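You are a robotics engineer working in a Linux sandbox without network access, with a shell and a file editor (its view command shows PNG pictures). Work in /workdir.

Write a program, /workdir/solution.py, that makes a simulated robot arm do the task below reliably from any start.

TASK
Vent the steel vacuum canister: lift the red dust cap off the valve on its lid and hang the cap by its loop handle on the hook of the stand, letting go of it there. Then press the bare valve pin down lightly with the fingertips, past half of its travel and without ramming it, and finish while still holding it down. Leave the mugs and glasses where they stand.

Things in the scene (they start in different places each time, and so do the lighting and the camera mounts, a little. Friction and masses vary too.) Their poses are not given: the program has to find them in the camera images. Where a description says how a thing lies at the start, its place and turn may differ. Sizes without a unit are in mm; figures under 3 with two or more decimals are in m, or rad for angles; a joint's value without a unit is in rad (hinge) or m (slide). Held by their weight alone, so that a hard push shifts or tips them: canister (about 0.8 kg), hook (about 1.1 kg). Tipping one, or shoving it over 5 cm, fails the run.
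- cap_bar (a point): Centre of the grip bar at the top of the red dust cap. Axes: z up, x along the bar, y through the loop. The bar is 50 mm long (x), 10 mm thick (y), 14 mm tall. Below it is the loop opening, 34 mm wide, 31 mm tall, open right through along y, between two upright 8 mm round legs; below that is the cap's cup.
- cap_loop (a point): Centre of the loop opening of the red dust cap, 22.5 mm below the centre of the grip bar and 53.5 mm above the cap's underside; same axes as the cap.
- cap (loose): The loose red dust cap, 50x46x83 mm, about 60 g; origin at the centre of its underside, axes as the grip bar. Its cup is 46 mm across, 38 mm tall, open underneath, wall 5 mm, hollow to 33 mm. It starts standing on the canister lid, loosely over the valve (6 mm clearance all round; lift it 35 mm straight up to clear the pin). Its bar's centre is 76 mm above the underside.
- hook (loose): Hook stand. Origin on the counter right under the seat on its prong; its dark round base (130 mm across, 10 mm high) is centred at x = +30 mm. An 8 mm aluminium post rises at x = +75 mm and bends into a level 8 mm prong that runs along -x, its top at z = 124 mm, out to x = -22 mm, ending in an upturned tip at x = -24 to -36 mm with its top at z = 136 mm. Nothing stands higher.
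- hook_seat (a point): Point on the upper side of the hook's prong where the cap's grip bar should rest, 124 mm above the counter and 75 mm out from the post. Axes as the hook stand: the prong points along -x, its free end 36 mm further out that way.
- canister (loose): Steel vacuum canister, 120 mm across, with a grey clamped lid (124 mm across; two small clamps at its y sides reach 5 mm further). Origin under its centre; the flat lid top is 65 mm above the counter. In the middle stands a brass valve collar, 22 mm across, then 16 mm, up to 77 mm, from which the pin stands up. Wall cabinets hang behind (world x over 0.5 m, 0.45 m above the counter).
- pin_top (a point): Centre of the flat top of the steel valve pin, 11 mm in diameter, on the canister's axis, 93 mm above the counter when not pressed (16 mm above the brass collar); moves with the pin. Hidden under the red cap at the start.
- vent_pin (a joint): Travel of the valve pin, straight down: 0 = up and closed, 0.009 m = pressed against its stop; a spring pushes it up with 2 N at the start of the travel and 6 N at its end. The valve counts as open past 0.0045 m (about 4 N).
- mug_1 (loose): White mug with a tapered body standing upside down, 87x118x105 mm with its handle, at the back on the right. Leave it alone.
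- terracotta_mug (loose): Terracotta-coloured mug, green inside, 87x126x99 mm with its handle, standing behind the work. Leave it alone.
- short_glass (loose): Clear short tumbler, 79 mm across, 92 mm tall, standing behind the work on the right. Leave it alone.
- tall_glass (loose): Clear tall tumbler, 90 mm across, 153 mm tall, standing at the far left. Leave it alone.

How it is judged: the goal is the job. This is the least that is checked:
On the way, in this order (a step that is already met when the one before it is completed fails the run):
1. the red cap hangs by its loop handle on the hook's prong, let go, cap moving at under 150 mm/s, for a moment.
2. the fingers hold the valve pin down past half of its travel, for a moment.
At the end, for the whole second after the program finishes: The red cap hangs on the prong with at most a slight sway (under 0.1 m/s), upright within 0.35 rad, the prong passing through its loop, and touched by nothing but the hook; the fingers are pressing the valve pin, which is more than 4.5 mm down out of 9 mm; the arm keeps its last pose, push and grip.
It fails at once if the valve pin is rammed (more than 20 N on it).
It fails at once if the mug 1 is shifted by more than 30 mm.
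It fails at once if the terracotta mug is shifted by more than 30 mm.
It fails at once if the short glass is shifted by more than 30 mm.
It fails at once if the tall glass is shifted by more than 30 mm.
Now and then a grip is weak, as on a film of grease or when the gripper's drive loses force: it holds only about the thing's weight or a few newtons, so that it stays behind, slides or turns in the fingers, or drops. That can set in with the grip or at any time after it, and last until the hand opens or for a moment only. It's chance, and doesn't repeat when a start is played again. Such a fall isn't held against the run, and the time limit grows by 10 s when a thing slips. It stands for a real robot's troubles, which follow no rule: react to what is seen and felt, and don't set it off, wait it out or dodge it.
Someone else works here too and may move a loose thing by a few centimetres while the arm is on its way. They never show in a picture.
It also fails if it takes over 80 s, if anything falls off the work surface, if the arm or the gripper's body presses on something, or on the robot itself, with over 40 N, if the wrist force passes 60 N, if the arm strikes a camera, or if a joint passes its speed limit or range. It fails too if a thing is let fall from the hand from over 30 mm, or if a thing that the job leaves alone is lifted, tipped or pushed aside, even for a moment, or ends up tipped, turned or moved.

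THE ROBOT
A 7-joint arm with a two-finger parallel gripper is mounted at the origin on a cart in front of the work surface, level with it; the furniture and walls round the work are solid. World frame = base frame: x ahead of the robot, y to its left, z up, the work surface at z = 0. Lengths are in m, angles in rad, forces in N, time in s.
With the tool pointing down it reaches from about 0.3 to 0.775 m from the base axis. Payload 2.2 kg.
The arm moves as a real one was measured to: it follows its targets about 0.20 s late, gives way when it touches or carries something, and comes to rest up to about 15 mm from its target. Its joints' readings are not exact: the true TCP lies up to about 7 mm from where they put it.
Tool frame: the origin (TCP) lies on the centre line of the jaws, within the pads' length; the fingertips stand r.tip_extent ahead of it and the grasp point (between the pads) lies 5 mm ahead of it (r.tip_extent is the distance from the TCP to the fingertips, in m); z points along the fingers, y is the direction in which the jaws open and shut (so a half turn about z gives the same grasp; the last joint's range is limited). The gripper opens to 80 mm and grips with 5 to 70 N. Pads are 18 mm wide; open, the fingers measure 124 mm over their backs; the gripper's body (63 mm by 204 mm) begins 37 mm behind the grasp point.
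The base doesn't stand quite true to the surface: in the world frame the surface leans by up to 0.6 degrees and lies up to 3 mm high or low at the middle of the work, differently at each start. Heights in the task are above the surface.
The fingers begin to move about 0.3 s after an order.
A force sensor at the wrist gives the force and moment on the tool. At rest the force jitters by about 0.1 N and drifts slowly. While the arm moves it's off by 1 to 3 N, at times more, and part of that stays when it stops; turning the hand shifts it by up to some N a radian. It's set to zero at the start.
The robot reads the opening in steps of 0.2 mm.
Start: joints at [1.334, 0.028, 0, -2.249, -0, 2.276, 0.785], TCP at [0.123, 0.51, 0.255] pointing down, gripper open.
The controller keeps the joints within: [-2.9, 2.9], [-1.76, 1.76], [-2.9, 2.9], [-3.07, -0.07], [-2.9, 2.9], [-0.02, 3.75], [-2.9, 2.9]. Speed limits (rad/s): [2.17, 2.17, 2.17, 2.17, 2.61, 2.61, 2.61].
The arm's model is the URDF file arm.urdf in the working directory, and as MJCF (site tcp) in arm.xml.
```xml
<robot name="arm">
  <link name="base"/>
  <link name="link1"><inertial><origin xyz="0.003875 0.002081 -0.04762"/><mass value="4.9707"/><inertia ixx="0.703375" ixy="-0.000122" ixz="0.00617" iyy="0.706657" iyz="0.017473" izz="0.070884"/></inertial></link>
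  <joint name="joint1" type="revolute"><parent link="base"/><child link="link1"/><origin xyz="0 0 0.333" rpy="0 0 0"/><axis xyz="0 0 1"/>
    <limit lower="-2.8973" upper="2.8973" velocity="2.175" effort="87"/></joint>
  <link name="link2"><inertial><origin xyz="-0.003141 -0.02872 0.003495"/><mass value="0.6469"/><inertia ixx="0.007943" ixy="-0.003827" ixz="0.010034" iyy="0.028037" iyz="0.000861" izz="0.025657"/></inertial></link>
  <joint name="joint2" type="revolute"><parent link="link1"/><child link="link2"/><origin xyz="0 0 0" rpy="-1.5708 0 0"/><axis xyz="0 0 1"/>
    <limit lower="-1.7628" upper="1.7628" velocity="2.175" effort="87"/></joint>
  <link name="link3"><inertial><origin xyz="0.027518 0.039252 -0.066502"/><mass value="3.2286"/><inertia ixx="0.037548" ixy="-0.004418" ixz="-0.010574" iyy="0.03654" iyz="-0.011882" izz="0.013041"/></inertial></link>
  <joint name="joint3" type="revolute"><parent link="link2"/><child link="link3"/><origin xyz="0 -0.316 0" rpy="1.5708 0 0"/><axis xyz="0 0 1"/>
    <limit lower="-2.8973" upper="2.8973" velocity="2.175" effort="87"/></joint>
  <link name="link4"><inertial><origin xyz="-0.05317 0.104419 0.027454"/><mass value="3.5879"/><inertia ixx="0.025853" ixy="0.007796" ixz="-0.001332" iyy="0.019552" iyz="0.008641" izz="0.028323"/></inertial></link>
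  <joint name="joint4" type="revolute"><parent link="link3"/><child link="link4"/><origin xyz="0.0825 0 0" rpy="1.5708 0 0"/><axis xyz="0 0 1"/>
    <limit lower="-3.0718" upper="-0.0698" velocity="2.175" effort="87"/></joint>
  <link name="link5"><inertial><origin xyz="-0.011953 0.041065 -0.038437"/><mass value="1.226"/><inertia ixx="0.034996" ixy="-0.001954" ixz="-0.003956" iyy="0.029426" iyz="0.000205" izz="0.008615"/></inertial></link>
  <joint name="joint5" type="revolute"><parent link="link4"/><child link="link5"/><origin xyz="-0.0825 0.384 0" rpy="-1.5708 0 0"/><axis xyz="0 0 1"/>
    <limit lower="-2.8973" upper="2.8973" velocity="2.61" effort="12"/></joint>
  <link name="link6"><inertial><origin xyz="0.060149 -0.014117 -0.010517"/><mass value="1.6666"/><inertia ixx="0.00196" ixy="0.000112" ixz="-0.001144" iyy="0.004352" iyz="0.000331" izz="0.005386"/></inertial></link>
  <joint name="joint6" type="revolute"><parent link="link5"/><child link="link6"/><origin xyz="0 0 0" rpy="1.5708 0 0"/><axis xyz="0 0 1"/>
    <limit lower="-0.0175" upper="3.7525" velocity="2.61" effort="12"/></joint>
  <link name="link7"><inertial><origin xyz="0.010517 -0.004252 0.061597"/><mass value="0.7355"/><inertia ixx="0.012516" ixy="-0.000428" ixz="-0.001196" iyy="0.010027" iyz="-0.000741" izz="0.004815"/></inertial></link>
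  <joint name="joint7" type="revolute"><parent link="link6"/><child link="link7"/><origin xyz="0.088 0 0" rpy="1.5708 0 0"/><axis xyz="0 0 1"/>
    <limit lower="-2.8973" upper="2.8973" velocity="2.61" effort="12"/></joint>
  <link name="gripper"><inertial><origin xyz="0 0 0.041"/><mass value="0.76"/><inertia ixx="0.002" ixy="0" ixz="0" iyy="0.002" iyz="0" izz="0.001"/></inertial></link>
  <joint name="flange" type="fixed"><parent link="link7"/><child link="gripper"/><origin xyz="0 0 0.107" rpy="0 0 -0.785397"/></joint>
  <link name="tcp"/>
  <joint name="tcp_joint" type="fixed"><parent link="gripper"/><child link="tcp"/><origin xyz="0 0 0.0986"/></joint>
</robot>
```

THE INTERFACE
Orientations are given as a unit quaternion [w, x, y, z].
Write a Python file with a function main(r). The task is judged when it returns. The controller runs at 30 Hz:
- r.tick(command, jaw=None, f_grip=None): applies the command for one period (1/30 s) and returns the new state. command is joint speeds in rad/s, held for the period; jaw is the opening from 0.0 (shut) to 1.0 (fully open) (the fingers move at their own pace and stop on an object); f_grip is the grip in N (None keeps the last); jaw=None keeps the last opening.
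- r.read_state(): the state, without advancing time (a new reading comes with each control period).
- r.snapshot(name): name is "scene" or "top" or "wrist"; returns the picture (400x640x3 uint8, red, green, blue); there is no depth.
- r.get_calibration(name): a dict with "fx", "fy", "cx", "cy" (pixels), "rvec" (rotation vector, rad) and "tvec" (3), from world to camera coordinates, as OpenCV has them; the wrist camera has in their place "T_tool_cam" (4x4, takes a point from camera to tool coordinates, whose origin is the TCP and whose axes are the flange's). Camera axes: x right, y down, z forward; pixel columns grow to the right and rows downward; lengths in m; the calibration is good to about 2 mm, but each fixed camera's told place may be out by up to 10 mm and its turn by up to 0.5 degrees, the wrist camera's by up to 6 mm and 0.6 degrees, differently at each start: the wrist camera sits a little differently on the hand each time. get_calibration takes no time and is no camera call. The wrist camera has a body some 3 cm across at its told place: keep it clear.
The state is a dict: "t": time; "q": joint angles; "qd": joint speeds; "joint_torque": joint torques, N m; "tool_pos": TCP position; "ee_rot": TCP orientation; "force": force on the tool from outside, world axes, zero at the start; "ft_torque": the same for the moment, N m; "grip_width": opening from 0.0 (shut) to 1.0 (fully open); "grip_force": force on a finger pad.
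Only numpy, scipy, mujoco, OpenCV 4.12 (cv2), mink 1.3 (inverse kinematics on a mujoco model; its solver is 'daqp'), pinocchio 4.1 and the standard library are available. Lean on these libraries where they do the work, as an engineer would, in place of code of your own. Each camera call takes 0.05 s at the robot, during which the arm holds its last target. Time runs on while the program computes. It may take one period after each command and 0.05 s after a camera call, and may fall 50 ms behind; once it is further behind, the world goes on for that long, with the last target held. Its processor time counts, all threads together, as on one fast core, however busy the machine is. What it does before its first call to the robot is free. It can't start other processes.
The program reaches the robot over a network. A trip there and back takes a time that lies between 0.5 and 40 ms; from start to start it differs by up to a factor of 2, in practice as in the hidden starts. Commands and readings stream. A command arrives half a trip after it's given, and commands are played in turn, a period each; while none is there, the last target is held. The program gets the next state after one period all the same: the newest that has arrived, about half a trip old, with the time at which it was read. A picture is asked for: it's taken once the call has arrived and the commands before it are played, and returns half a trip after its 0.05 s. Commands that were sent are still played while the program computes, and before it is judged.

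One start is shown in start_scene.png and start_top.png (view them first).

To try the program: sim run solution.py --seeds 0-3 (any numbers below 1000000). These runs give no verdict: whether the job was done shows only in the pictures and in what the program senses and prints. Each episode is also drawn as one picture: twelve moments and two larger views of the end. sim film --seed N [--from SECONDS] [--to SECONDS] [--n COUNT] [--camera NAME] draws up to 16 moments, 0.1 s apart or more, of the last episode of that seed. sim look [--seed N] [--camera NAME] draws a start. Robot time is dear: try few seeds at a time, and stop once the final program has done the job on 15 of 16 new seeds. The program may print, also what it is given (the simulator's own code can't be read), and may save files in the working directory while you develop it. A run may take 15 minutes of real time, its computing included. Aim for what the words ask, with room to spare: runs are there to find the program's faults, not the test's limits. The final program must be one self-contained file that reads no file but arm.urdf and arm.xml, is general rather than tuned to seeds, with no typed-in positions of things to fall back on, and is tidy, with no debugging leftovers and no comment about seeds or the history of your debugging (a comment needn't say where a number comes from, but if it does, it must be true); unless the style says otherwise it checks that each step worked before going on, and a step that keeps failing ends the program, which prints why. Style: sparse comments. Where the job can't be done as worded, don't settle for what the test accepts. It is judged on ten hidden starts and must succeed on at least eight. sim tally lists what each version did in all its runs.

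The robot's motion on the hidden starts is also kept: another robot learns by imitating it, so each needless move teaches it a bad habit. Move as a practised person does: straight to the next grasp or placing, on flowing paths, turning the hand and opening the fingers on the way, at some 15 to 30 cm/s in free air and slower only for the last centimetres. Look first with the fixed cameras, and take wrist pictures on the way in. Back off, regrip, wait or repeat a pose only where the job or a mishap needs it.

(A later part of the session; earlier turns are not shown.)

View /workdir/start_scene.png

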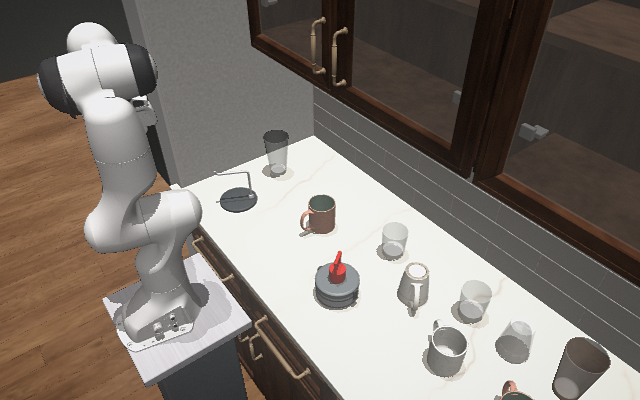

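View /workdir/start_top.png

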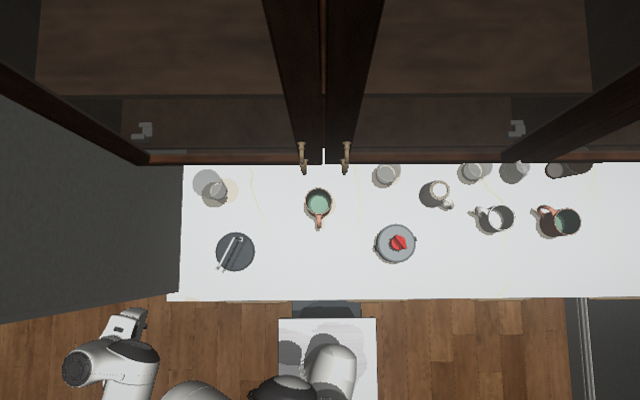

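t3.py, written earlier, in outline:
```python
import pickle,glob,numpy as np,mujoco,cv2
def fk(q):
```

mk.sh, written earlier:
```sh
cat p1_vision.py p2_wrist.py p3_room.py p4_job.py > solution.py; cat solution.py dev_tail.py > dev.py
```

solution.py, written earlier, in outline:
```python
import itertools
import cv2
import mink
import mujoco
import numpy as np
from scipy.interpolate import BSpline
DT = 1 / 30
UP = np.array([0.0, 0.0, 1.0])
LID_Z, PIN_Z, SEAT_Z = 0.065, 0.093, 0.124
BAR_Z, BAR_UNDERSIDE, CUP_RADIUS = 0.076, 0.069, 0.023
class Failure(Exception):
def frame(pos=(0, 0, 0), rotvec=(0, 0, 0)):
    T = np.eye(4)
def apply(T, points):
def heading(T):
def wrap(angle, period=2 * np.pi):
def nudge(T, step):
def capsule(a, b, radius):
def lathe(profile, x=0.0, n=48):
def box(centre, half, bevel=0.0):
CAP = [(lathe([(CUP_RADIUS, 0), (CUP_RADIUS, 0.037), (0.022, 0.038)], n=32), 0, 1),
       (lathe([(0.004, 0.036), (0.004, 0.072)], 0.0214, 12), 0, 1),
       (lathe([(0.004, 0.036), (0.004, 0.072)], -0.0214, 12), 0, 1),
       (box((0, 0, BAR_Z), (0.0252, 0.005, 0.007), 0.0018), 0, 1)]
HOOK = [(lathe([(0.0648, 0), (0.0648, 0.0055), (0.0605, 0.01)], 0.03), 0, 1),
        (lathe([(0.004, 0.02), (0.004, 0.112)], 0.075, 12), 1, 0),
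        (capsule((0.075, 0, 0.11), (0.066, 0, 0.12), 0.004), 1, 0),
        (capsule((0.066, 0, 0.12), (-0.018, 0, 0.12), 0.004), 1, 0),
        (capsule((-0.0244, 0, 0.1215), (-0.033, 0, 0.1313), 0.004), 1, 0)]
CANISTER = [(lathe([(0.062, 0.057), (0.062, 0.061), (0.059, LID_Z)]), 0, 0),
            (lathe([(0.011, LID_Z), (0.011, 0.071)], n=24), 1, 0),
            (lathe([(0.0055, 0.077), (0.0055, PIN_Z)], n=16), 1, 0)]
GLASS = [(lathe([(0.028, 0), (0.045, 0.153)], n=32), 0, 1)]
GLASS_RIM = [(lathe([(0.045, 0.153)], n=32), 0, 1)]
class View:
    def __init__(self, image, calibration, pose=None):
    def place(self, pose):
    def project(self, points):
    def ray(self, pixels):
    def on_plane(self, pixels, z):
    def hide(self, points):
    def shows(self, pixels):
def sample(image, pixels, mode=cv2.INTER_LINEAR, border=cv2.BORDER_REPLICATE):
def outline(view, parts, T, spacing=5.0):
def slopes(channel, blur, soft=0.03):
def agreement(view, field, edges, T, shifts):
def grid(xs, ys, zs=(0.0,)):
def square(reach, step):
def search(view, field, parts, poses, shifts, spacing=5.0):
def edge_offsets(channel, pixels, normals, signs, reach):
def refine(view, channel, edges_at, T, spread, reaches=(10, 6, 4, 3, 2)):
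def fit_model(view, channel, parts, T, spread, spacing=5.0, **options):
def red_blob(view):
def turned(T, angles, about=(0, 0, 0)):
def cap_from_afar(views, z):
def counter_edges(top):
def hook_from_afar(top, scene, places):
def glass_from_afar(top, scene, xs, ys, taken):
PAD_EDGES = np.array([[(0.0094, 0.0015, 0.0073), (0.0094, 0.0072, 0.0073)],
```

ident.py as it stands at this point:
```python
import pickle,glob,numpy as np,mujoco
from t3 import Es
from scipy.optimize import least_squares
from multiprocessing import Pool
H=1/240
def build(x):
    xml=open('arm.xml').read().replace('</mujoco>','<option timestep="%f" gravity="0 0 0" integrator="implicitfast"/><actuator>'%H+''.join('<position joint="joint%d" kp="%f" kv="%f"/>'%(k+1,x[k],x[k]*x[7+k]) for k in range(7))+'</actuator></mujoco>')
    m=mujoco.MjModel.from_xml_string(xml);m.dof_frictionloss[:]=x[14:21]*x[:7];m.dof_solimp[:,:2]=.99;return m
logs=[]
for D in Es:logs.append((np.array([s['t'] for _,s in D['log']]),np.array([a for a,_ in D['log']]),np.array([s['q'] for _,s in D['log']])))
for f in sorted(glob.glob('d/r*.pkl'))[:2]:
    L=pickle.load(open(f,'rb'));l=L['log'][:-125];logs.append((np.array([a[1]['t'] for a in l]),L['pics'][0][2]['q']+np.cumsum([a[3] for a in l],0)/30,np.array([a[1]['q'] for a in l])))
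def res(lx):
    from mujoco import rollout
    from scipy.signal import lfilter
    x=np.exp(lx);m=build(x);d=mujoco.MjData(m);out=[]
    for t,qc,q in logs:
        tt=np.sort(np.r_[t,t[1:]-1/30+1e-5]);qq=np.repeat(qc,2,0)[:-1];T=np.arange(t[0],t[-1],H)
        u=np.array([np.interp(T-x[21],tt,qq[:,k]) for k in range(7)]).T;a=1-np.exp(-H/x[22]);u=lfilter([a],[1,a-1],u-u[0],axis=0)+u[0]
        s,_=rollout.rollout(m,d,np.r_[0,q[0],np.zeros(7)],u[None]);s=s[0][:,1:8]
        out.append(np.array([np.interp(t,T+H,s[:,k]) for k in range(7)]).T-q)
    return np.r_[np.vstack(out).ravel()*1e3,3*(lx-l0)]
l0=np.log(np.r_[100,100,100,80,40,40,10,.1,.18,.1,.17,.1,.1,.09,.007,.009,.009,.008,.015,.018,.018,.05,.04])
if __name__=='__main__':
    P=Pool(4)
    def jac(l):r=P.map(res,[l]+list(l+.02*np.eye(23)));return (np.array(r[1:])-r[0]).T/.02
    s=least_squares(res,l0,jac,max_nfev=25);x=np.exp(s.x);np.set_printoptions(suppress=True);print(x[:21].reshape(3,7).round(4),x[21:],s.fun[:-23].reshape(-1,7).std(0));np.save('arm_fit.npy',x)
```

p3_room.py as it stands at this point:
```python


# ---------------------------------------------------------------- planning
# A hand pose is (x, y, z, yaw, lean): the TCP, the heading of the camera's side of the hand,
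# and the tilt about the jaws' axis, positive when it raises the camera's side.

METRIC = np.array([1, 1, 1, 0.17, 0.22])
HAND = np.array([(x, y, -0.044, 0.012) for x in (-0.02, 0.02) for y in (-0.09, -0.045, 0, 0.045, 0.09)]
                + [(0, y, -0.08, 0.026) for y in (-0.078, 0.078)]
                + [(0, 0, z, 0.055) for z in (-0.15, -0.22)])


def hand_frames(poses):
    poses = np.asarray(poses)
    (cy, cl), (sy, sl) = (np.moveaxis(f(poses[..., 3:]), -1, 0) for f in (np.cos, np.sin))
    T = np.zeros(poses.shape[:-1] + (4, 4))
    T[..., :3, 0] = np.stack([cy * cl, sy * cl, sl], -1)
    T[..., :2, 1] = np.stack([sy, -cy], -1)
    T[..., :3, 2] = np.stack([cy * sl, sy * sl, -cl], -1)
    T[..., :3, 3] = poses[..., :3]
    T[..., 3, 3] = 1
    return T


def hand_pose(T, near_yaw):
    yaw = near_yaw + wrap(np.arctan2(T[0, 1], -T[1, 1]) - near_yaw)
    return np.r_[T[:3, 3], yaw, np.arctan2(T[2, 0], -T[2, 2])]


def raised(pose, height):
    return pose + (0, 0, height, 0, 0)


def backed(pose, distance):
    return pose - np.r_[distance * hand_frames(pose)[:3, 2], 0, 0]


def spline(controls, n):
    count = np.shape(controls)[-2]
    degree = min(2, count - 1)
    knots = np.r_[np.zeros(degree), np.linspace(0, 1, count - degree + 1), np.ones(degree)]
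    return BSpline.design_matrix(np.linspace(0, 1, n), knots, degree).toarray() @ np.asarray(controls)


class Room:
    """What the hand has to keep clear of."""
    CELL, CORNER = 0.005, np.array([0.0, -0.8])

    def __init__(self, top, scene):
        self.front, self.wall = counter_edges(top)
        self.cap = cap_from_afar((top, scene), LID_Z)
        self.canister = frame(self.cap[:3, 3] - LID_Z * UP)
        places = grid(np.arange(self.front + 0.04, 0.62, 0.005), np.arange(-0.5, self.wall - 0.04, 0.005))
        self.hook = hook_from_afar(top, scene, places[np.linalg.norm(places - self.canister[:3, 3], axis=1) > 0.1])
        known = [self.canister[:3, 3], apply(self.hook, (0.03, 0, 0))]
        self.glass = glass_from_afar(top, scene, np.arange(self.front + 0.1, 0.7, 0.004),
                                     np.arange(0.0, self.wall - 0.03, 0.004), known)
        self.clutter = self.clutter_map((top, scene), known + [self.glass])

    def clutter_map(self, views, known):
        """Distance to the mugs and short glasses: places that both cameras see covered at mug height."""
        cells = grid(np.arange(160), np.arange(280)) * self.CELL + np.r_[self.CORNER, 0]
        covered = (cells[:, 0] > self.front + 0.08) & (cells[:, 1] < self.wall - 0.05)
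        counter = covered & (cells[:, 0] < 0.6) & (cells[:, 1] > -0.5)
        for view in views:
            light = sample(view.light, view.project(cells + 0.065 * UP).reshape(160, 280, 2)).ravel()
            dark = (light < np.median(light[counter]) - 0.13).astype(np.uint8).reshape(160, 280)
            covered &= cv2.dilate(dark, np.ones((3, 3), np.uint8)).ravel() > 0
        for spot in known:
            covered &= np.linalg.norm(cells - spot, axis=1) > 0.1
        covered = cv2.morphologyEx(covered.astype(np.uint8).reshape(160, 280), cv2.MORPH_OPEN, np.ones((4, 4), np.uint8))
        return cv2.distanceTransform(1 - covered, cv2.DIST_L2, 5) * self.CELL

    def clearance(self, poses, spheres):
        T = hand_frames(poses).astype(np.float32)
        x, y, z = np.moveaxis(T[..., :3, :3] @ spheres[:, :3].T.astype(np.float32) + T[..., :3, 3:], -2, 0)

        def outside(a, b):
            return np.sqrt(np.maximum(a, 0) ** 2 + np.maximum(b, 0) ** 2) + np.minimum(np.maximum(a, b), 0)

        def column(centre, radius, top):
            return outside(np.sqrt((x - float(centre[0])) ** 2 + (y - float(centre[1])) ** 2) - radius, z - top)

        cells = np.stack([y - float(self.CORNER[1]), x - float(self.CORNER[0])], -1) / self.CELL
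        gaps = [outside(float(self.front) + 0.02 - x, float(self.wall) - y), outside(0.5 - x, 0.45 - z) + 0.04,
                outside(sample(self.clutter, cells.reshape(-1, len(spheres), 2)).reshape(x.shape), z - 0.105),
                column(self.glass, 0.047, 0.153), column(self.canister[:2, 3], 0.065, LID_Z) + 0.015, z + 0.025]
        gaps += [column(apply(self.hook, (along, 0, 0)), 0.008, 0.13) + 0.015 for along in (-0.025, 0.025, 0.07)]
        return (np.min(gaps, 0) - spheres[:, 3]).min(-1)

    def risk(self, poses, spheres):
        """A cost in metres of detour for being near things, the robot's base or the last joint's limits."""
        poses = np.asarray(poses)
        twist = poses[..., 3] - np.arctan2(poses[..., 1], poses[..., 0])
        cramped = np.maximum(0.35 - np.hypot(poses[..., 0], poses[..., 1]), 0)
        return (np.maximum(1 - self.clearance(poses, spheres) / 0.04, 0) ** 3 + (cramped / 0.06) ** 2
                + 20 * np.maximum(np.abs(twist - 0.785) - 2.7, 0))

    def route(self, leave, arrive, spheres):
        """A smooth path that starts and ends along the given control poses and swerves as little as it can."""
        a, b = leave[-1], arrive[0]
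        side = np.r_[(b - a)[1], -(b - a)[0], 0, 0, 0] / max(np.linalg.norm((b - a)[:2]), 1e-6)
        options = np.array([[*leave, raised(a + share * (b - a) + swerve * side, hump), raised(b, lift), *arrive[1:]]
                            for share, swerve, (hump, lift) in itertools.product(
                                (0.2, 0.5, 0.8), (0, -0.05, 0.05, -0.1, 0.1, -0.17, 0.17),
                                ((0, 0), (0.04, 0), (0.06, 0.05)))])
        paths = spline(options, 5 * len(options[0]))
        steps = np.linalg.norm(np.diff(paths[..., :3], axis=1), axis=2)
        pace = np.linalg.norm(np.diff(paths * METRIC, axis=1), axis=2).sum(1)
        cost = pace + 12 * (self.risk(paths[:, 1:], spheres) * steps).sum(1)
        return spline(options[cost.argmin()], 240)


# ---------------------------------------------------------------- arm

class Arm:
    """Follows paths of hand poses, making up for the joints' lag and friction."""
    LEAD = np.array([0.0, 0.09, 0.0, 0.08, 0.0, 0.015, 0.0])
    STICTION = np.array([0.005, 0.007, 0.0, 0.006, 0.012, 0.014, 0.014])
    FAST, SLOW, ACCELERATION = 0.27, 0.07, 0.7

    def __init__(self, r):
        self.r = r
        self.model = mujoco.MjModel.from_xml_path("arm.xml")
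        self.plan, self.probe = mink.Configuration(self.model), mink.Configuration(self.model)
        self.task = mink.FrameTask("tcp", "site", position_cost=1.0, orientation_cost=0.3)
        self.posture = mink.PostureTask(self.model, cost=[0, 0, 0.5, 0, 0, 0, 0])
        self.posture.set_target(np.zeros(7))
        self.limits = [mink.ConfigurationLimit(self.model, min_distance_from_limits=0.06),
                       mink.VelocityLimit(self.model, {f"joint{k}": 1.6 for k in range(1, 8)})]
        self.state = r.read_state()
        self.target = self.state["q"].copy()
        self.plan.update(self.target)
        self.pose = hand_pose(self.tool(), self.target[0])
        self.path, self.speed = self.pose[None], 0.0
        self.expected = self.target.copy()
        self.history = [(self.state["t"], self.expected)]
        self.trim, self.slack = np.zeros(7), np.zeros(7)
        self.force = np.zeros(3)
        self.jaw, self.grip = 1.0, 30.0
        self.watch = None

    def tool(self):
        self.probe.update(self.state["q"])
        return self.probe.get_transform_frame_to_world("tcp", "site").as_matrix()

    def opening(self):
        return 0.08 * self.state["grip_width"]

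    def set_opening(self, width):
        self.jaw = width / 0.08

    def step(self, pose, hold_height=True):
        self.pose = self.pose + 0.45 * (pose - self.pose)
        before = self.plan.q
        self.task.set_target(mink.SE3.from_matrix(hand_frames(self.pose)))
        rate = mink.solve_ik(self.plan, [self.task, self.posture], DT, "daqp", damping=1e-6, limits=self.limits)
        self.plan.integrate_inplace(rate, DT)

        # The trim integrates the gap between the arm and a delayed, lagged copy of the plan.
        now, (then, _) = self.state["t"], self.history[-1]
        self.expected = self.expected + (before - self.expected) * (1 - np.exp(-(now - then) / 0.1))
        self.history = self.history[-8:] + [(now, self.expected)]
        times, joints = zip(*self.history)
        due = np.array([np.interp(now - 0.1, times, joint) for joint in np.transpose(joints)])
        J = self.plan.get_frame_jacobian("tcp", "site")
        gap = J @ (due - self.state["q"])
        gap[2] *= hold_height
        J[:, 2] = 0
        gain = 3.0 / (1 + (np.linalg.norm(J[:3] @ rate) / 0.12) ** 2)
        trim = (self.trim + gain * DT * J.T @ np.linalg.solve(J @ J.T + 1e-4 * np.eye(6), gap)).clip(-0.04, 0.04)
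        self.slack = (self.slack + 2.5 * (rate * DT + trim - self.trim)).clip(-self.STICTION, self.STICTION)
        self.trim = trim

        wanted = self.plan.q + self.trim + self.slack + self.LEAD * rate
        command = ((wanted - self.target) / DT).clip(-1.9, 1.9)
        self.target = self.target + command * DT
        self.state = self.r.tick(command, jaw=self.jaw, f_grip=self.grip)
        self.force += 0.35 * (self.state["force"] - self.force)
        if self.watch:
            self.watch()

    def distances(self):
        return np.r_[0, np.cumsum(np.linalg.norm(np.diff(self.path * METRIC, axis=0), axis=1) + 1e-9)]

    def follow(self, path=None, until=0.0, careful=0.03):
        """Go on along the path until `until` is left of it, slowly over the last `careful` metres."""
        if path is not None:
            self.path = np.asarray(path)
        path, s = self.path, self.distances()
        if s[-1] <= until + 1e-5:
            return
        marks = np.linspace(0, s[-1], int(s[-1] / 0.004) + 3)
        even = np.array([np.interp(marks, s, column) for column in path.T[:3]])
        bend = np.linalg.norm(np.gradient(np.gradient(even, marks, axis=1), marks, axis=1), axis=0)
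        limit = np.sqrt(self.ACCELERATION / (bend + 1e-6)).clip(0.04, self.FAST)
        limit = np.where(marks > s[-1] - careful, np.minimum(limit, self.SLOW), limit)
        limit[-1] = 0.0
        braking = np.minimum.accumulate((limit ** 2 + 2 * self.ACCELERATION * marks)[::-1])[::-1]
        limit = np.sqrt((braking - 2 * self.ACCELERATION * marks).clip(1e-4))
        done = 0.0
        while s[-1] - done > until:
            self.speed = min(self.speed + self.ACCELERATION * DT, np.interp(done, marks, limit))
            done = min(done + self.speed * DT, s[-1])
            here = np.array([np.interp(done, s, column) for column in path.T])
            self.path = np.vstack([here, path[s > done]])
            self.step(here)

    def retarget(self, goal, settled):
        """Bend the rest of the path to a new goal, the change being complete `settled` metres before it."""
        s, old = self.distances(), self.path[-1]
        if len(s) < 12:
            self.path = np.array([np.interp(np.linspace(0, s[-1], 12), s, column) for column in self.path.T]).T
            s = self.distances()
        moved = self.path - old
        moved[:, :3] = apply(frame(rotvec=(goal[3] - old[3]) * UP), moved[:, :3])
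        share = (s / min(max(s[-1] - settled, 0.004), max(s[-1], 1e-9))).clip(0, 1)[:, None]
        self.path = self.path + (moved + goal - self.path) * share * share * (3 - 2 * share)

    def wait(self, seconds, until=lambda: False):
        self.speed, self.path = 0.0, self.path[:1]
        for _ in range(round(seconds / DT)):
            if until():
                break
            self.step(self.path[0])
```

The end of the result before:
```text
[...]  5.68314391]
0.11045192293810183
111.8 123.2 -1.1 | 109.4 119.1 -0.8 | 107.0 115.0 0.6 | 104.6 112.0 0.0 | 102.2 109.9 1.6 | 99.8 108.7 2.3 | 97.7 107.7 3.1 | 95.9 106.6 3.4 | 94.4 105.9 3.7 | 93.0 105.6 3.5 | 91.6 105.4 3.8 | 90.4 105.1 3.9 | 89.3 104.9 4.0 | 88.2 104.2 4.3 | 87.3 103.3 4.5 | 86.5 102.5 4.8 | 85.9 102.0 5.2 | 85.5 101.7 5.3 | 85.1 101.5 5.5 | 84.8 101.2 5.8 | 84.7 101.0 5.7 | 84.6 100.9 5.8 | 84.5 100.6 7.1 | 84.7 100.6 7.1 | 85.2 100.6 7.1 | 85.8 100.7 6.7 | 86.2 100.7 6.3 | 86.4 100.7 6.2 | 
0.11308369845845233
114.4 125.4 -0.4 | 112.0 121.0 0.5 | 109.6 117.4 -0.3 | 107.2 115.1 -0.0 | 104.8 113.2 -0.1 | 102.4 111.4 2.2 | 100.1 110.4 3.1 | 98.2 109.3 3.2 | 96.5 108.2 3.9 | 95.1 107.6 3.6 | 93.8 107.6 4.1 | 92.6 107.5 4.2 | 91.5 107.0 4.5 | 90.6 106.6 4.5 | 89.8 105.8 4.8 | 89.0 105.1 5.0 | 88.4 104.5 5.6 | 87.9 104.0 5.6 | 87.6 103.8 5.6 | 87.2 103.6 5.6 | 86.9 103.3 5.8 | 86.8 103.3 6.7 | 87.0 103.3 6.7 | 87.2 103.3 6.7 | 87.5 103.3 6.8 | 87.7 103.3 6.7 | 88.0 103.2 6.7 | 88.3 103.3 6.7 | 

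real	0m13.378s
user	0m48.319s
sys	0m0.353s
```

```bash
cd /workdir; cat > ident2.py <<'E'
import pickle,glob,numpy as np,mujoco
from ident import logs
from t3 import m,d
from scipy.optimize import least_squares
from scipy.signal import lfilter
H=1/120
def JM(q):
    d.qpos[:]=q;mujoco.mj_forward(m,d);J=np.zeros((6,7));mujoco.mj_jacSite(m,d,J[:3],J[3:],0);M=np.zeros((7,7))
    for i in range(7): mujoco.mj_mulM(m,d,M[i],np.eye(7)[i])
    return J[:3].T@J[:3],J[3:].T@J[3:],M
I=np.eye(7)
def advance(X,q,v,u,A,B,M):
    c=lambda k:X[:,k,None,None]
    K=X[:,:7,None]*I+c(21)*A+c(22)*B;D=X[:,7:14,None]*I+c(23)*A+c(24)*B
    S=M+H*D;b=(M@v[...,None])[...,0]+H*(K@(u-q)[...,None])[...,0];v=v.copy();f=H*X[:,14:21]
    for _ in range(3):
        for j in range(7):
            r=b[:,j]-(S[:,j]*v).sum(1)+S[:,j,j]*v[:,j];v[:,j]=(r-r.clip(-f[:,j],f[:,j]))/S[:,j,j]
    return q+H*v,v
l0=np.log(np.r_[40,30,50,25,35,25,10,4,6,5,5,3,2,1,.5,.5,.5,.5,.5,.5,.3,400,15,37,2,.06,.04])
def one(a):
    k,Ls=a;t,qc,qm=logs[k];X=np.exp(Ls);T,G=pre[k]
    tt=np.sort(np.r_[t,t[1:]-1/30+1e-5]);qq=np.repeat(qc,2,0)[:-1];U=[]
    for x in X:
        u=np.array([np.interp(T-x[25],tt,qq[:,k]) for k in range(7)]).T;a=1-np.exp(-H/x[26]);U.append(lfilter([a],[1,a-1],u-u[0],axis=0)+u[0])
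    U=np.array(U);q=np.tile(qm[0],(len(X),1));v=0*q;Q=[]
    for i in range(len(T)):q,v=advance(X,q,v,U[:,i],*G[i]);Q.append(q)
    idx=np.round((t-T[0])/H-1).astype(int).clip(0,len(T)-1)
    return (np.array(Q)[idx]-qm[:,None]).transpose(1,0,2).reshape(len(X),-1)*1e3
if __name__=='__main__':
    pre=[]
    for t,qc,qm in logs:
        T=np.arange(t[0],t[-1],H);pre.append((T,[JM(q) for q in np.array([np.interp(T,t,qm[:,k]) for k in range(7)]).T]))
    from multiprocessing import Pool
    P=Pool(4)
    def R(Ls):return np.hstack(P.map(one,[(k,Ls) for k in range(len(logs))])+[3*(Ls-l0)])
    def jac(l):r=R(np.vstack([l,l+.02*np.eye(27)]));return (r[1:]-r[0]).T/.02
    print(R(l0[None])[0,:-27].reshape(-1,7).std(0))
    s=least_squares(lambda l:R(l[None])[0],l0,jac,max_nfev=25);x=np.exp(s.x);np.set_printoptions(suppress=True);print(x[:21].reshape(3,7).round(3),x[21:].round(3),s.fun[:-27].reshape(-1,7).std(0));np.save('arm_fit.npy',x)
    o=0
    for t,_,_ in logs:print(s.fun[o:o+7*len(t)].reshape(-1,7).std(0).round(1));o+=7*len(t)
E
time OMP_NUM_THREADS=1 python ident2.py
```

```text
[5.81331963 7.08311753 5.96349777 5.14119332 5.06207428 5.72311017
 4.41428426]
[[96.412 60.497 67.723 46.821 65.656 62.534 18.504]
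 [10.987 12.955  5.499  9.559  5.422  5.517  1.897]
 [ 1.12   0.626  0.858  1.274  1.686  1.361  0.623]] [363.197  21.057  16.067   2.31    0.043   0.051] [1.60613671 3.94519131 1.72479344 2.69488683 1.13272222 1.49220934
 1.01195196]
[1.6 3.5 1.4 2.5 0.  0.9 0.8]
[1.8 3.5 1.8 2.8 0.  0.8 0.9]
[1.4 3.7 1.5 2.6 2.  2.  1.1]
[1.4 4.3 1.6 2.7 0.1 1.7 1.1]

real	0m13.042s
user	0m43.713s
sys	0m0.234s
```

```bash
cd /workdir; python - <<'E'
s=open('p3_room.py').read()
a=s.index('    LEAD =');b=s.index('    FAST,')
s=s[:a]+'''    # Impedance model fitted to the arm's free motion; only the ratios matter.
    STIFFNESS, TOOL_STIFFNESS = np.array([96, 60, 68, 47, 66, 63, 18.5]), np.repeat([363, 21], 3)
    DAMPING, TOOL_DAMPING = np.array([11, 13, 5.5, 9.6, 5.4, 5.5, 1.9]), np.repeat([16, 2.3], 3)
    FRICTION, DELAY = np.array([1.1, 0.63, 0.86, 1.27, 1.7, 1.36, 0.62]), 0.11
'''+s[b:]
a=s.index('        self.expected = self.target.copy()');b=s.index('        self.force = np.zeros(3)')
s=s[:a]+'''        self.stages = np.tile(self.pose, (2, 1))
        self.history = [(self.state["t"], self.target)]
        self.rate, self.trim, self.sliding = np.zeros(7), np.zeros(7), np.zeros(7)
'''+s[b:]
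a=s.index('    def step(');b=s.index('        command = (')
s=s[:a]+'''    def step(self, pose, hold_height=True):
        for stage in self.stages:
            stage += P['a'] * (pose - stage)
            pose = stage
        self.pose = pose.copy()
        self.history = self.history[-8:] + [(self.state["t"], self.plan.q)]
        self.task.set_target(mink.SE3.from_matrix(hand_frames(pose)))
        rate = mink.solve_ik(self.plan, [self.task, self.posture], DT, "daqp", damping=1e-6, limits=self.limits)
        self.plan.integrate_inplace(rate, DT)
        J = self.plan.get_frame_jacobian("tcp", "site")

        # Feedback on the gap to the delayed plan; being early or late along the path is no error.
        times, joints = zip(*self.history)
        gap = J @ (np.array([np.interp(times[-1] - self.DELAY, times, q) for q in np.transpose(joints)])
                   - self.state["q"])
        travel = J[:3] @ (joints[-1] - joints[max(-6, -len(joints))]) / (5 * DT)
        gap[:3] -= travel * (travel @ gap[:3]) / (travel @ travel + P['v0'] ** 2)
        gap[2] *= hold_height
        fix = J.T @ np.linalg.solve(J @ J.T + 1e-4 * np.eye(6), gap)
        gain = P['ki'] / (1 + (np.linalg.norm(travel) / P['v1']) ** 2)
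        trim = (self.trim + gain * DT * fix).clip(-0.04, 0.04)

        self.sliding = (self.sliding + (rate * DT + P['ts']*(trim - self.trim)) / P['sl']).clip(-1, 1)
        torque = (P['m']*self.plan.get_inertia_matrix() @ (rate - self.rate) / DT + P['f']*self.FRICTION * self.sliding
                  + P['d']*(self.DAMPING * rate + J.T @ (self.TOOL_DAMPING * (J @ rate))))
        lead = np.linalg.solve(np.diag(self.STIFFNESS) + J.T * self.TOOL_STIFFNESS @ J, torque)
        self.rate, self.trim = rate, trim
        wanted = self.plan.q + lead + trim + P['kp'] * fix
'''+s[b:]
s=s.replace("class Arm:","P=dict(a=.35,v0=.02,ki=2.5,v1=.1,ts=1,sl=.003,m=1,f=.85,d=1,kp=.4)\nclass Arm:")
open('p3_room.py','w').write(s)
E
sh mk.sh; cat > tune.py <<'E'
import numpy as np,pickle,glob,sys
import solution as S
from solution import *
from ident2 import JM,advance,H
from t3 import fk
X0=np.load('arm_fit.npy')
class Fake:
    def __init__(s,seed,q):
        g=np.random.default_rng(seed);s.X=X0*np.exp(g.normal(0,.07,27));s.X[14:21]*=np.exp(g.normal(0,.2,7));s.X=s.X[None]
        s.q=q[None].copy();s.v=s.q*0;s.u=q.copy();s.buf=[q.copy()]*int(g.integers(5,8));s.f=q.copy();s.t=0;s.log=[];s.bias=g.normal(0,.002,7);s.cm=[]
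    def run(s,n,c):
        G=JM(s.q[0])
        for _ in range(n):
            s.u=s.u+c*H;s.buf.append(s.u);s.f=s.f+(s.buf.pop(0)-s.f)*(1-np.exp(-H/.05));s.q,s.v=advance(s.X,s.q,s.v,s.f[None]+s.bias,*G);s.t+=H
        s.log.append(np.r_[s.t,fk(s.q[0])[:3,3]])
    def read_state(s):return dict(t=s.t,q=s.q[0]+np.random.normal(0,3e-5,7),force=np.zeros(3),grip_width=1)
    def tick(s,c,**k):s.cm.append(c);s.run(4,c);return s.read_state()
def trial(k):
    np.random.seed(k);r=Fake(k,np.array([1.334,0.028,0,-2.249,0,2.276,.785]));a=Arm(r);g=np.random.default_rng(k);sg=(-1)**k
    G=np.r_[g.uniform(.3,.46),sg*g.uniform(.2,.35),.143,1.57+g.uniform(-.5,.5),0]
    a.path=spline([a.pose,(.3,.2,.25,1.4,0),*[raised(G,h) for h in(.095,.05,0)]],240)
    def go(looks,c):
        for l in looks:a.follow(until=l,careful=c);r.run(8,0*a.rate)
        a.follow(careful=c)
    go((.1,.035),.035);a.wait(.4);e1=r.log[-1][1:]-G[:3];a.wait(.2)
    hk=frame((g.uniform(.32,.46),-sg*g.uniform(.2,.35),0),g.uniform(-.5,.5)*UP)
    st=[(-0.082, 0.165), (-0.08, 0.11), (-0.078, .0725), (-0.05, .0725),(-0.015, .0725), (.004, .0725), (.004,.0555)]
    c=[np.r_[apply(hk,(x,0,z+.08)),heading(hk),0] for x,z in st];n=len(r.log)
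    a.path=spline([*[raised(G,h) for h in(0,.03,.075)],(G+c[0])/2+(.04,0,.04,0,0),*c],240);go((.185,.125,.09,.015),.09);a.wait(.4)
    Q=np.array(r.log)[n:,1:];up=Q[Q[:,2]<.18][:15];up=up[np.linalg.norm(up-G[:3],axis=1)<.05]
    Q=apply(np.linalg.inv(hk),Q)-(0,0,.08);th=Q[(Q[:,0]>-.06)&(Q[:,0]<-.018)&(Q[:,2]<.1)&(abs(Q[:,1])<.03)]
    return np.r_[np.array([np.linalg.norm(e1),np.linalg.norm(up[:,:2]-G[:2],axis=1).max(),abs(th[:,1]).max(),abs(th[:,2]-.0725).max(),np.linalg.norm(Q[-1]-(.004,0,.0555))])*1e3,np.abs(r.cm).max(),np.diff(r.cm,axis=0).std()*10]
def ev(p):
    S.P.update(p);return np.array([trial(k) for k in range(8)])
if __name__=='__main__':
    from multiprocessing import Pool
    base=dict(S.P);vs=[{}]+eval(sys.argv[1])
    for v,R in zip(vs,Pool(4).map(ev,[{**base,**v} for v in vs])):print(str(v).ljust(30),R.mean(0).round(2),R.max(0).round(1))
E
time OMP_NUM_THREADS=1 python tune.py "[{k:x} for k,xs in dict(a=(.28,.45),v0=(.01,.05),ki=(1,4),v1=(.05,.3),ts=(0,),sl=(.001,.008),m=(0,.5),f=(.6,1),d=(.85,),kp=(0,.8,1.2)).items() for x in xs]"
```

```text
{}                             [1.2  1.91 1.4  2.44 1.02 1.18 0.4 ] [2.  2.8 2.  3.6 1.6 1.6 0.4]
{'a': 0.28}                    [1.87 1.69 1.52 3.43 1.24 1.17 0.35] [2.7 2.1 2.4 5.  2.2 1.6 0.4]
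{'a': 0.45}                    [0.99 1.97 1.43 1.83 1.15 1.21 0.46] [1.7 3.2 2.3 2.5 1.6 1.6 0.5]
{'v0': 0.01}                   [1.16 1.92 1.39 2.38 0.98 1.18 0.4 ] [2.  2.8 2.  3.5 1.6 1.6 0.4]
{'v0': 0.05}                   [1.31 1.91 1.46 2.83 1.44 1.18 0.39] [1.9 2.7 2.  4.  2.  1.6 0.4]
{'ki': 1}                      [1.38 1.71 1.22 2.37 1.11 1.18 0.39] [2.2 2.4 2.  4.  2.  1.6 0.4]
{'ki': 4}                      [1.28 1.93 1.46 2.65 1.1  1.18 0.4 ] [2.1 2.9 2.2 3.6 1.8 1.6 0.4]
{'v1': 0.05}                   [1.33 1.8  1.35 2.21 1.08 1.18 0.4 ] [2.2 2.6 2.1 3.5 1.9 1.6 0.4]
{'v1': 0.3}                    [1.58 1.96 1.47 2.95 1.15 1.18 0.4 ] [3.2 2.9 2.5 3.9 2.  1.6 0.4]
{'ts': 0}                      [1.37 1.91 1.31 2.45 1.04 1.18 0.39] [2.  2.7 2.  3.6 1.6 1.6 0.4]
{'sl': 0.001}                  [1.19 1.72 1.05 2.23 0.95 1.22 0.54] [2.  2.7 1.7 3.3 1.8 1.6 0.6]
{'sl': 0.008}                  [1.46 2.03 2.18 2.5  1.25 1.18 0.33] [2.  2.9 3.3 3.8 1.6 1.6 0.4]
{'m': 0}                       [2.02 2.   1.61 2.41 2.32 1.18 0.38] [2.9 3.1 3.  3.2 3.1 1.6 0.4]
{'m': 0.5}                     [1.02 1.89 1.38 1.98 0.93 1.18 0.38] [1.5 2.7 2.  2.5 1.4 1.6 0.4]
{'f': 0.6}                     [1.82 1.39 1.45 2.55 1.7  1.18 0.34] [2.8 2.  2.1 3.6 2.5 1.6 0.4]
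{'f': 1}                       [1.03 2.24 1.53 2.42 1.   1.19 0.43] [1.7 3.1 2.2 3.6 1.4 1.6 0.5]
{'d': 0.85}                    [1.46 1.88 1.31 3.26 0.98 1.17 0.38] [2.3 2.4 2.3 4.8 1.7 1.6 0.4]
{'kp': 0}                      [1.46 2.16 1.42 1.78 1.19 1.18 0.39] [2.1 3.  2.  3.2 1.6 1.6 0.4]
{'kp': 0.8}                    [1.07 1.78 1.35 3.05 1.22 1.17 0.41] [2.  2.5 1.9 3.9 1.9 1.6 0.5]
{'kp': 1.2}                    [0.95 1.78 1.73 3.59 1.22 1.17 0.46] [1.9 2.5 2.5 4.4 2.2 1.6 0.5]

real	0m14.019s
user	0m44.171s
sys	0m0.221s
```

```bash
cd /workdir; cat > t8.py <<'E'
from solution import *
import pickle,glob
Ds=[pickle.load(open(f,'rb')) for f in sorted(glob.glob('d/p*.pkl'))]
for th in (.7,.62,.55):
  R=[]
  for D in Ds:
    for n in('top','scene'):
        v=View(D[n],D['c'+n]);m=cv2.morphologyEx((v.unred<th).astype('u1'),cv2.MORPH_CLOSE,np.ones((3,3),'u1'));a=np.sort(np.r_[0,cv2.connectedComponentsWithStats(m)[2][1:,4]])[::-1];R.append(a[:2])
  R=np.array(R);print(th,R[:,0].min(),np.sort(R[:,1])[-5:])
class R:
    def read_state(s):return dict(t=0,q=np.array([0,0.028,0,-2.249,0,2.276,.785]))
for lean in(-.55,1.05):
 for rad in(.34,.42,.5):
  print(lean,rad)
  for yaw in (np.arange(-2,3.7,.5) if lean<0 else (-1.9,-1.57,-1.2,1.2,1.57,1.9)):
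    a=Arm(R());top=0
    for p in np.vstack([np.linspace(a.pose,(rad,0,.15,yaw,0),60),np.linspace((rad,0,.15,yaw,0),(rad,0,.025,yaw,lean),60)]):
        a.task.set_target(mink.SE3.from_matrix(hand_frames(p)));v=mink.solve_ik(a.plan,[a.task,a.posture],DT,'daqp',damping=1e-6,limits=a.limits);a.plan.integrate_inplace(v,DT)
    print('  ',yaw,a.plan.q.round(1),np.abs(a.task.compute_error(a.plan)).max().round(3),end='\n' if lean>0 or rad==.34 or 1 else '')
for f in glob.glob('d/r*.pkl'):
    L=pickle.load(open(f,'rb'));print([round(s['grip_force'],1) for _,s,*_ in L['log'][100:170:3]])
E
python t8.py
```

```text
0.7 180 [23 29 31 36 41]
0.62 110 [ 2  3  6 49 59]
0.55 68 [28 39 40 52 79]
-0.55 0.34
   -2.0 [-0.1  0.3 -0.  -2.7  1.7  2.6  1.1] 0.0
   -1.5 [-0.1  0.3  0.  -2.7  1.1  2.5  1.1] 0.0
   -1.0 [-0.1  0.3  0.  -2.6  0.7  2.4  1. ] 0.0
   -0.5 [-0.1  0.4  0.  -2.5  0.3  2.4  0.9] 0.0
   0.0 [-0.   0.4  0.  -2.5 -0.   2.3  0.8] 0.0
   0.5 [ 0.1  0.4 -0.  -2.5 -0.3  2.4  0.6] 0.0
   1.0 [ 0.1  0.3 -0.  -2.6 -0.7  2.4  0.5] 0.0
   1.5 [ 0.1  0.3 -0.  -2.7 -1.1  2.5  0.5] 0.0
   2.0 [ 0.1  0.3  0.  -2.7 -1.7  2.6  0.5] 0.0
   2.5 [ 0.   0.3  0.  -2.7 -2.3  2.7  0.6] 0.0
   3.0 [-0.1  0.2  0.  -2.7 -2.3  3.  -0.1] 0.166
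   3.5 [-0.3  0.4  0.  -2.9 -0.6  3.7 -2.5] 0.137
-0.55 0.42
   -2.0 [-0.1  0.4  0.  -2.5  1.5  2.6  1.3] 0.0
   -1.5 [-0.1  0.4  0.  -2.5  1.   2.5  1.2] 0.0
   -1.0 [-0.1  0.5  0.  -2.4  0.6  2.3  1.1] 0.0
   -0.5 [-0.1  0.5  0.  -2.3  0.3  2.2  1. ] 0.0
   0.0 [-0.   0.5  0.  -2.2 -0.   2.2  0.8] 0.0
   0.5 [ 0.1  0.5 -0.  -2.3 -0.3  2.2  0.6] 0.0
   1.0 [ 0.1  0.5 -0.  -2.4 -0.6  2.3  0.4] 0.0
   1.5 [ 0.1  0.4 -0.  -2.5 -1.   2.5  0.3] 0.0
   2.0 [ 0.1  0.4 -0.  -2.5 -1.5  2.6  0.3] 0.0
   2.5 [-0.   0.4  0.  -2.5 -2.2  2.8  0.4] 0.0
   3.0 [-0.1  0.4  0.  -2.4 -2.2  3.  -0.2] 0.144
   3.5 [-0.2  0.5  0.  -2.7 -0.5  3.7 -2.4] 0.075
-0.55 0.5
   -2.0 [-0.1  0.5  0.  -2.3  1.4  2.6  1.5] 0.0
   -1.5 [-0.1  0.5  0.  -2.2  0.9  2.4  1.4] 0.0
   -1.0 [-0.1  0.6  0.  -2.1  0.5  2.2  1.2] 0.0
   -0.5 [-0.1  0.6  0.  -2.   0.3  2.1  1. ] 0.0
   0.0 [-0.   0.7  0.  -1.9 -0.   2.   0.8] 0.0
   0.5 [ 0.1  0.6 -0.  -2.  -0.3  2.1  0.5] 0.0
   1.0 [ 0.1  0.6 -0.  -2.1 -0.5  2.2  0.3] 0.0
   1.5 [ 0.1  0.5 -0.  -2.2 -0.9  2.4  0.2] 0.0
   2.0 [ 0.1  0.5 -0.  -2.3 -1.4  2.6  0.1] 0.0
   2.5 [-0.   0.5  0.  -2.3 -1.9  2.8  0.1] 0.0
   3.0 [-0.1  0.5  0.  -2.2 -2.   3.1 -0.4] 0.121
   3.5 [-0.2  0.6  0.  -2.5 -0.5  3.7 -2.4] 0.001
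1.05 0.34
   -1.9 [ 0.2  0.4 -0.1 -2.3 -0.6  2.   2.8] 0.543
   -1.57 [ 0.2  0.3 -0.  -2.5 -0.8  2.1  2.8] 0.45
   -1.2 [ 0.2  0.1 -0.  -2.7 -1.1  2.3  2.8] 0.381
   1.2 [-0.4  0.4 -0.  -2.6  1.5  2.1 -2.3] 0.0
   1.57 [-0.4  0.5 -0.  -2.5  1.1  2.  -2.2] 0.0
   1.9 [-0.3  0.5  0.  -2.4  0.8  2.  -2.2] 0.0
1.05 0.42
   -1.9 [ 0.2  0.6 -0.1 -2.  -0.6  1.9  2.8] 0.515
   -1.57 [ 0.2  0.5 -0.  -2.2 -0.8  2.   2.8] 0.427
   -1.2 [ 0.2  0.4 -0.  -2.4 -1.1  2.2  2.8] 0.343
   1.2 [-0.3  0.5 -0.  -2.5  1.5  2.1 -2.2] 0.0
   1.57 [-0.3  0.6  0.  -2.3  1.1  2.  -2.1] 0.0
   1.9 [-0.3  0.6  0.  -2.2  0.8  1.9 -2.1] 0.0
1.05 0.5
   -1.9 [ 0.2  0.8 -0.1 -1.6 -0.6  1.7  2.8] 0.461
   -1.57 [ 0.2  0.7 -0.  -1.9 -0.8  1.9  2.8] 0.381
   -1.2 [ 0.2  0.6 -0.  -2.1 -1.1  2.2  2.8] 0.307
   1.2 [-0.3  0.6  0.  -2.2  1.5  2.1 -2. ] 0.0
   1.57 [-0.3  0.7  0.  -2.1  1.1  1.9 -2. ] 0.0
   1.9 [-0.3  0.8  0.  -1.9  0.8  1.8 -2. ] 0.0
[0.0, 0.0, 0.0, 0.0, 0.0, 0.0, 0.0, 0.0, 0.0, 0.0, 0.0, 0.0, 0.0, 0.0, 0.0, 21.5, 30.0, 30.0, 30.0, 30.0, 30.0, 30.0, 30.0, 30.0]
[0.0, 27.2, 30.0, 30.0, 30.0, 30.0, 30.0, 30.0, 30.0, 30.0, 30.0, 30.0, 30.0, 30.0, 30.0, 30.0, 30.0, 30.0, 30.0, 30.0, 30.0, 30.0, 30.0, 30.0]
```

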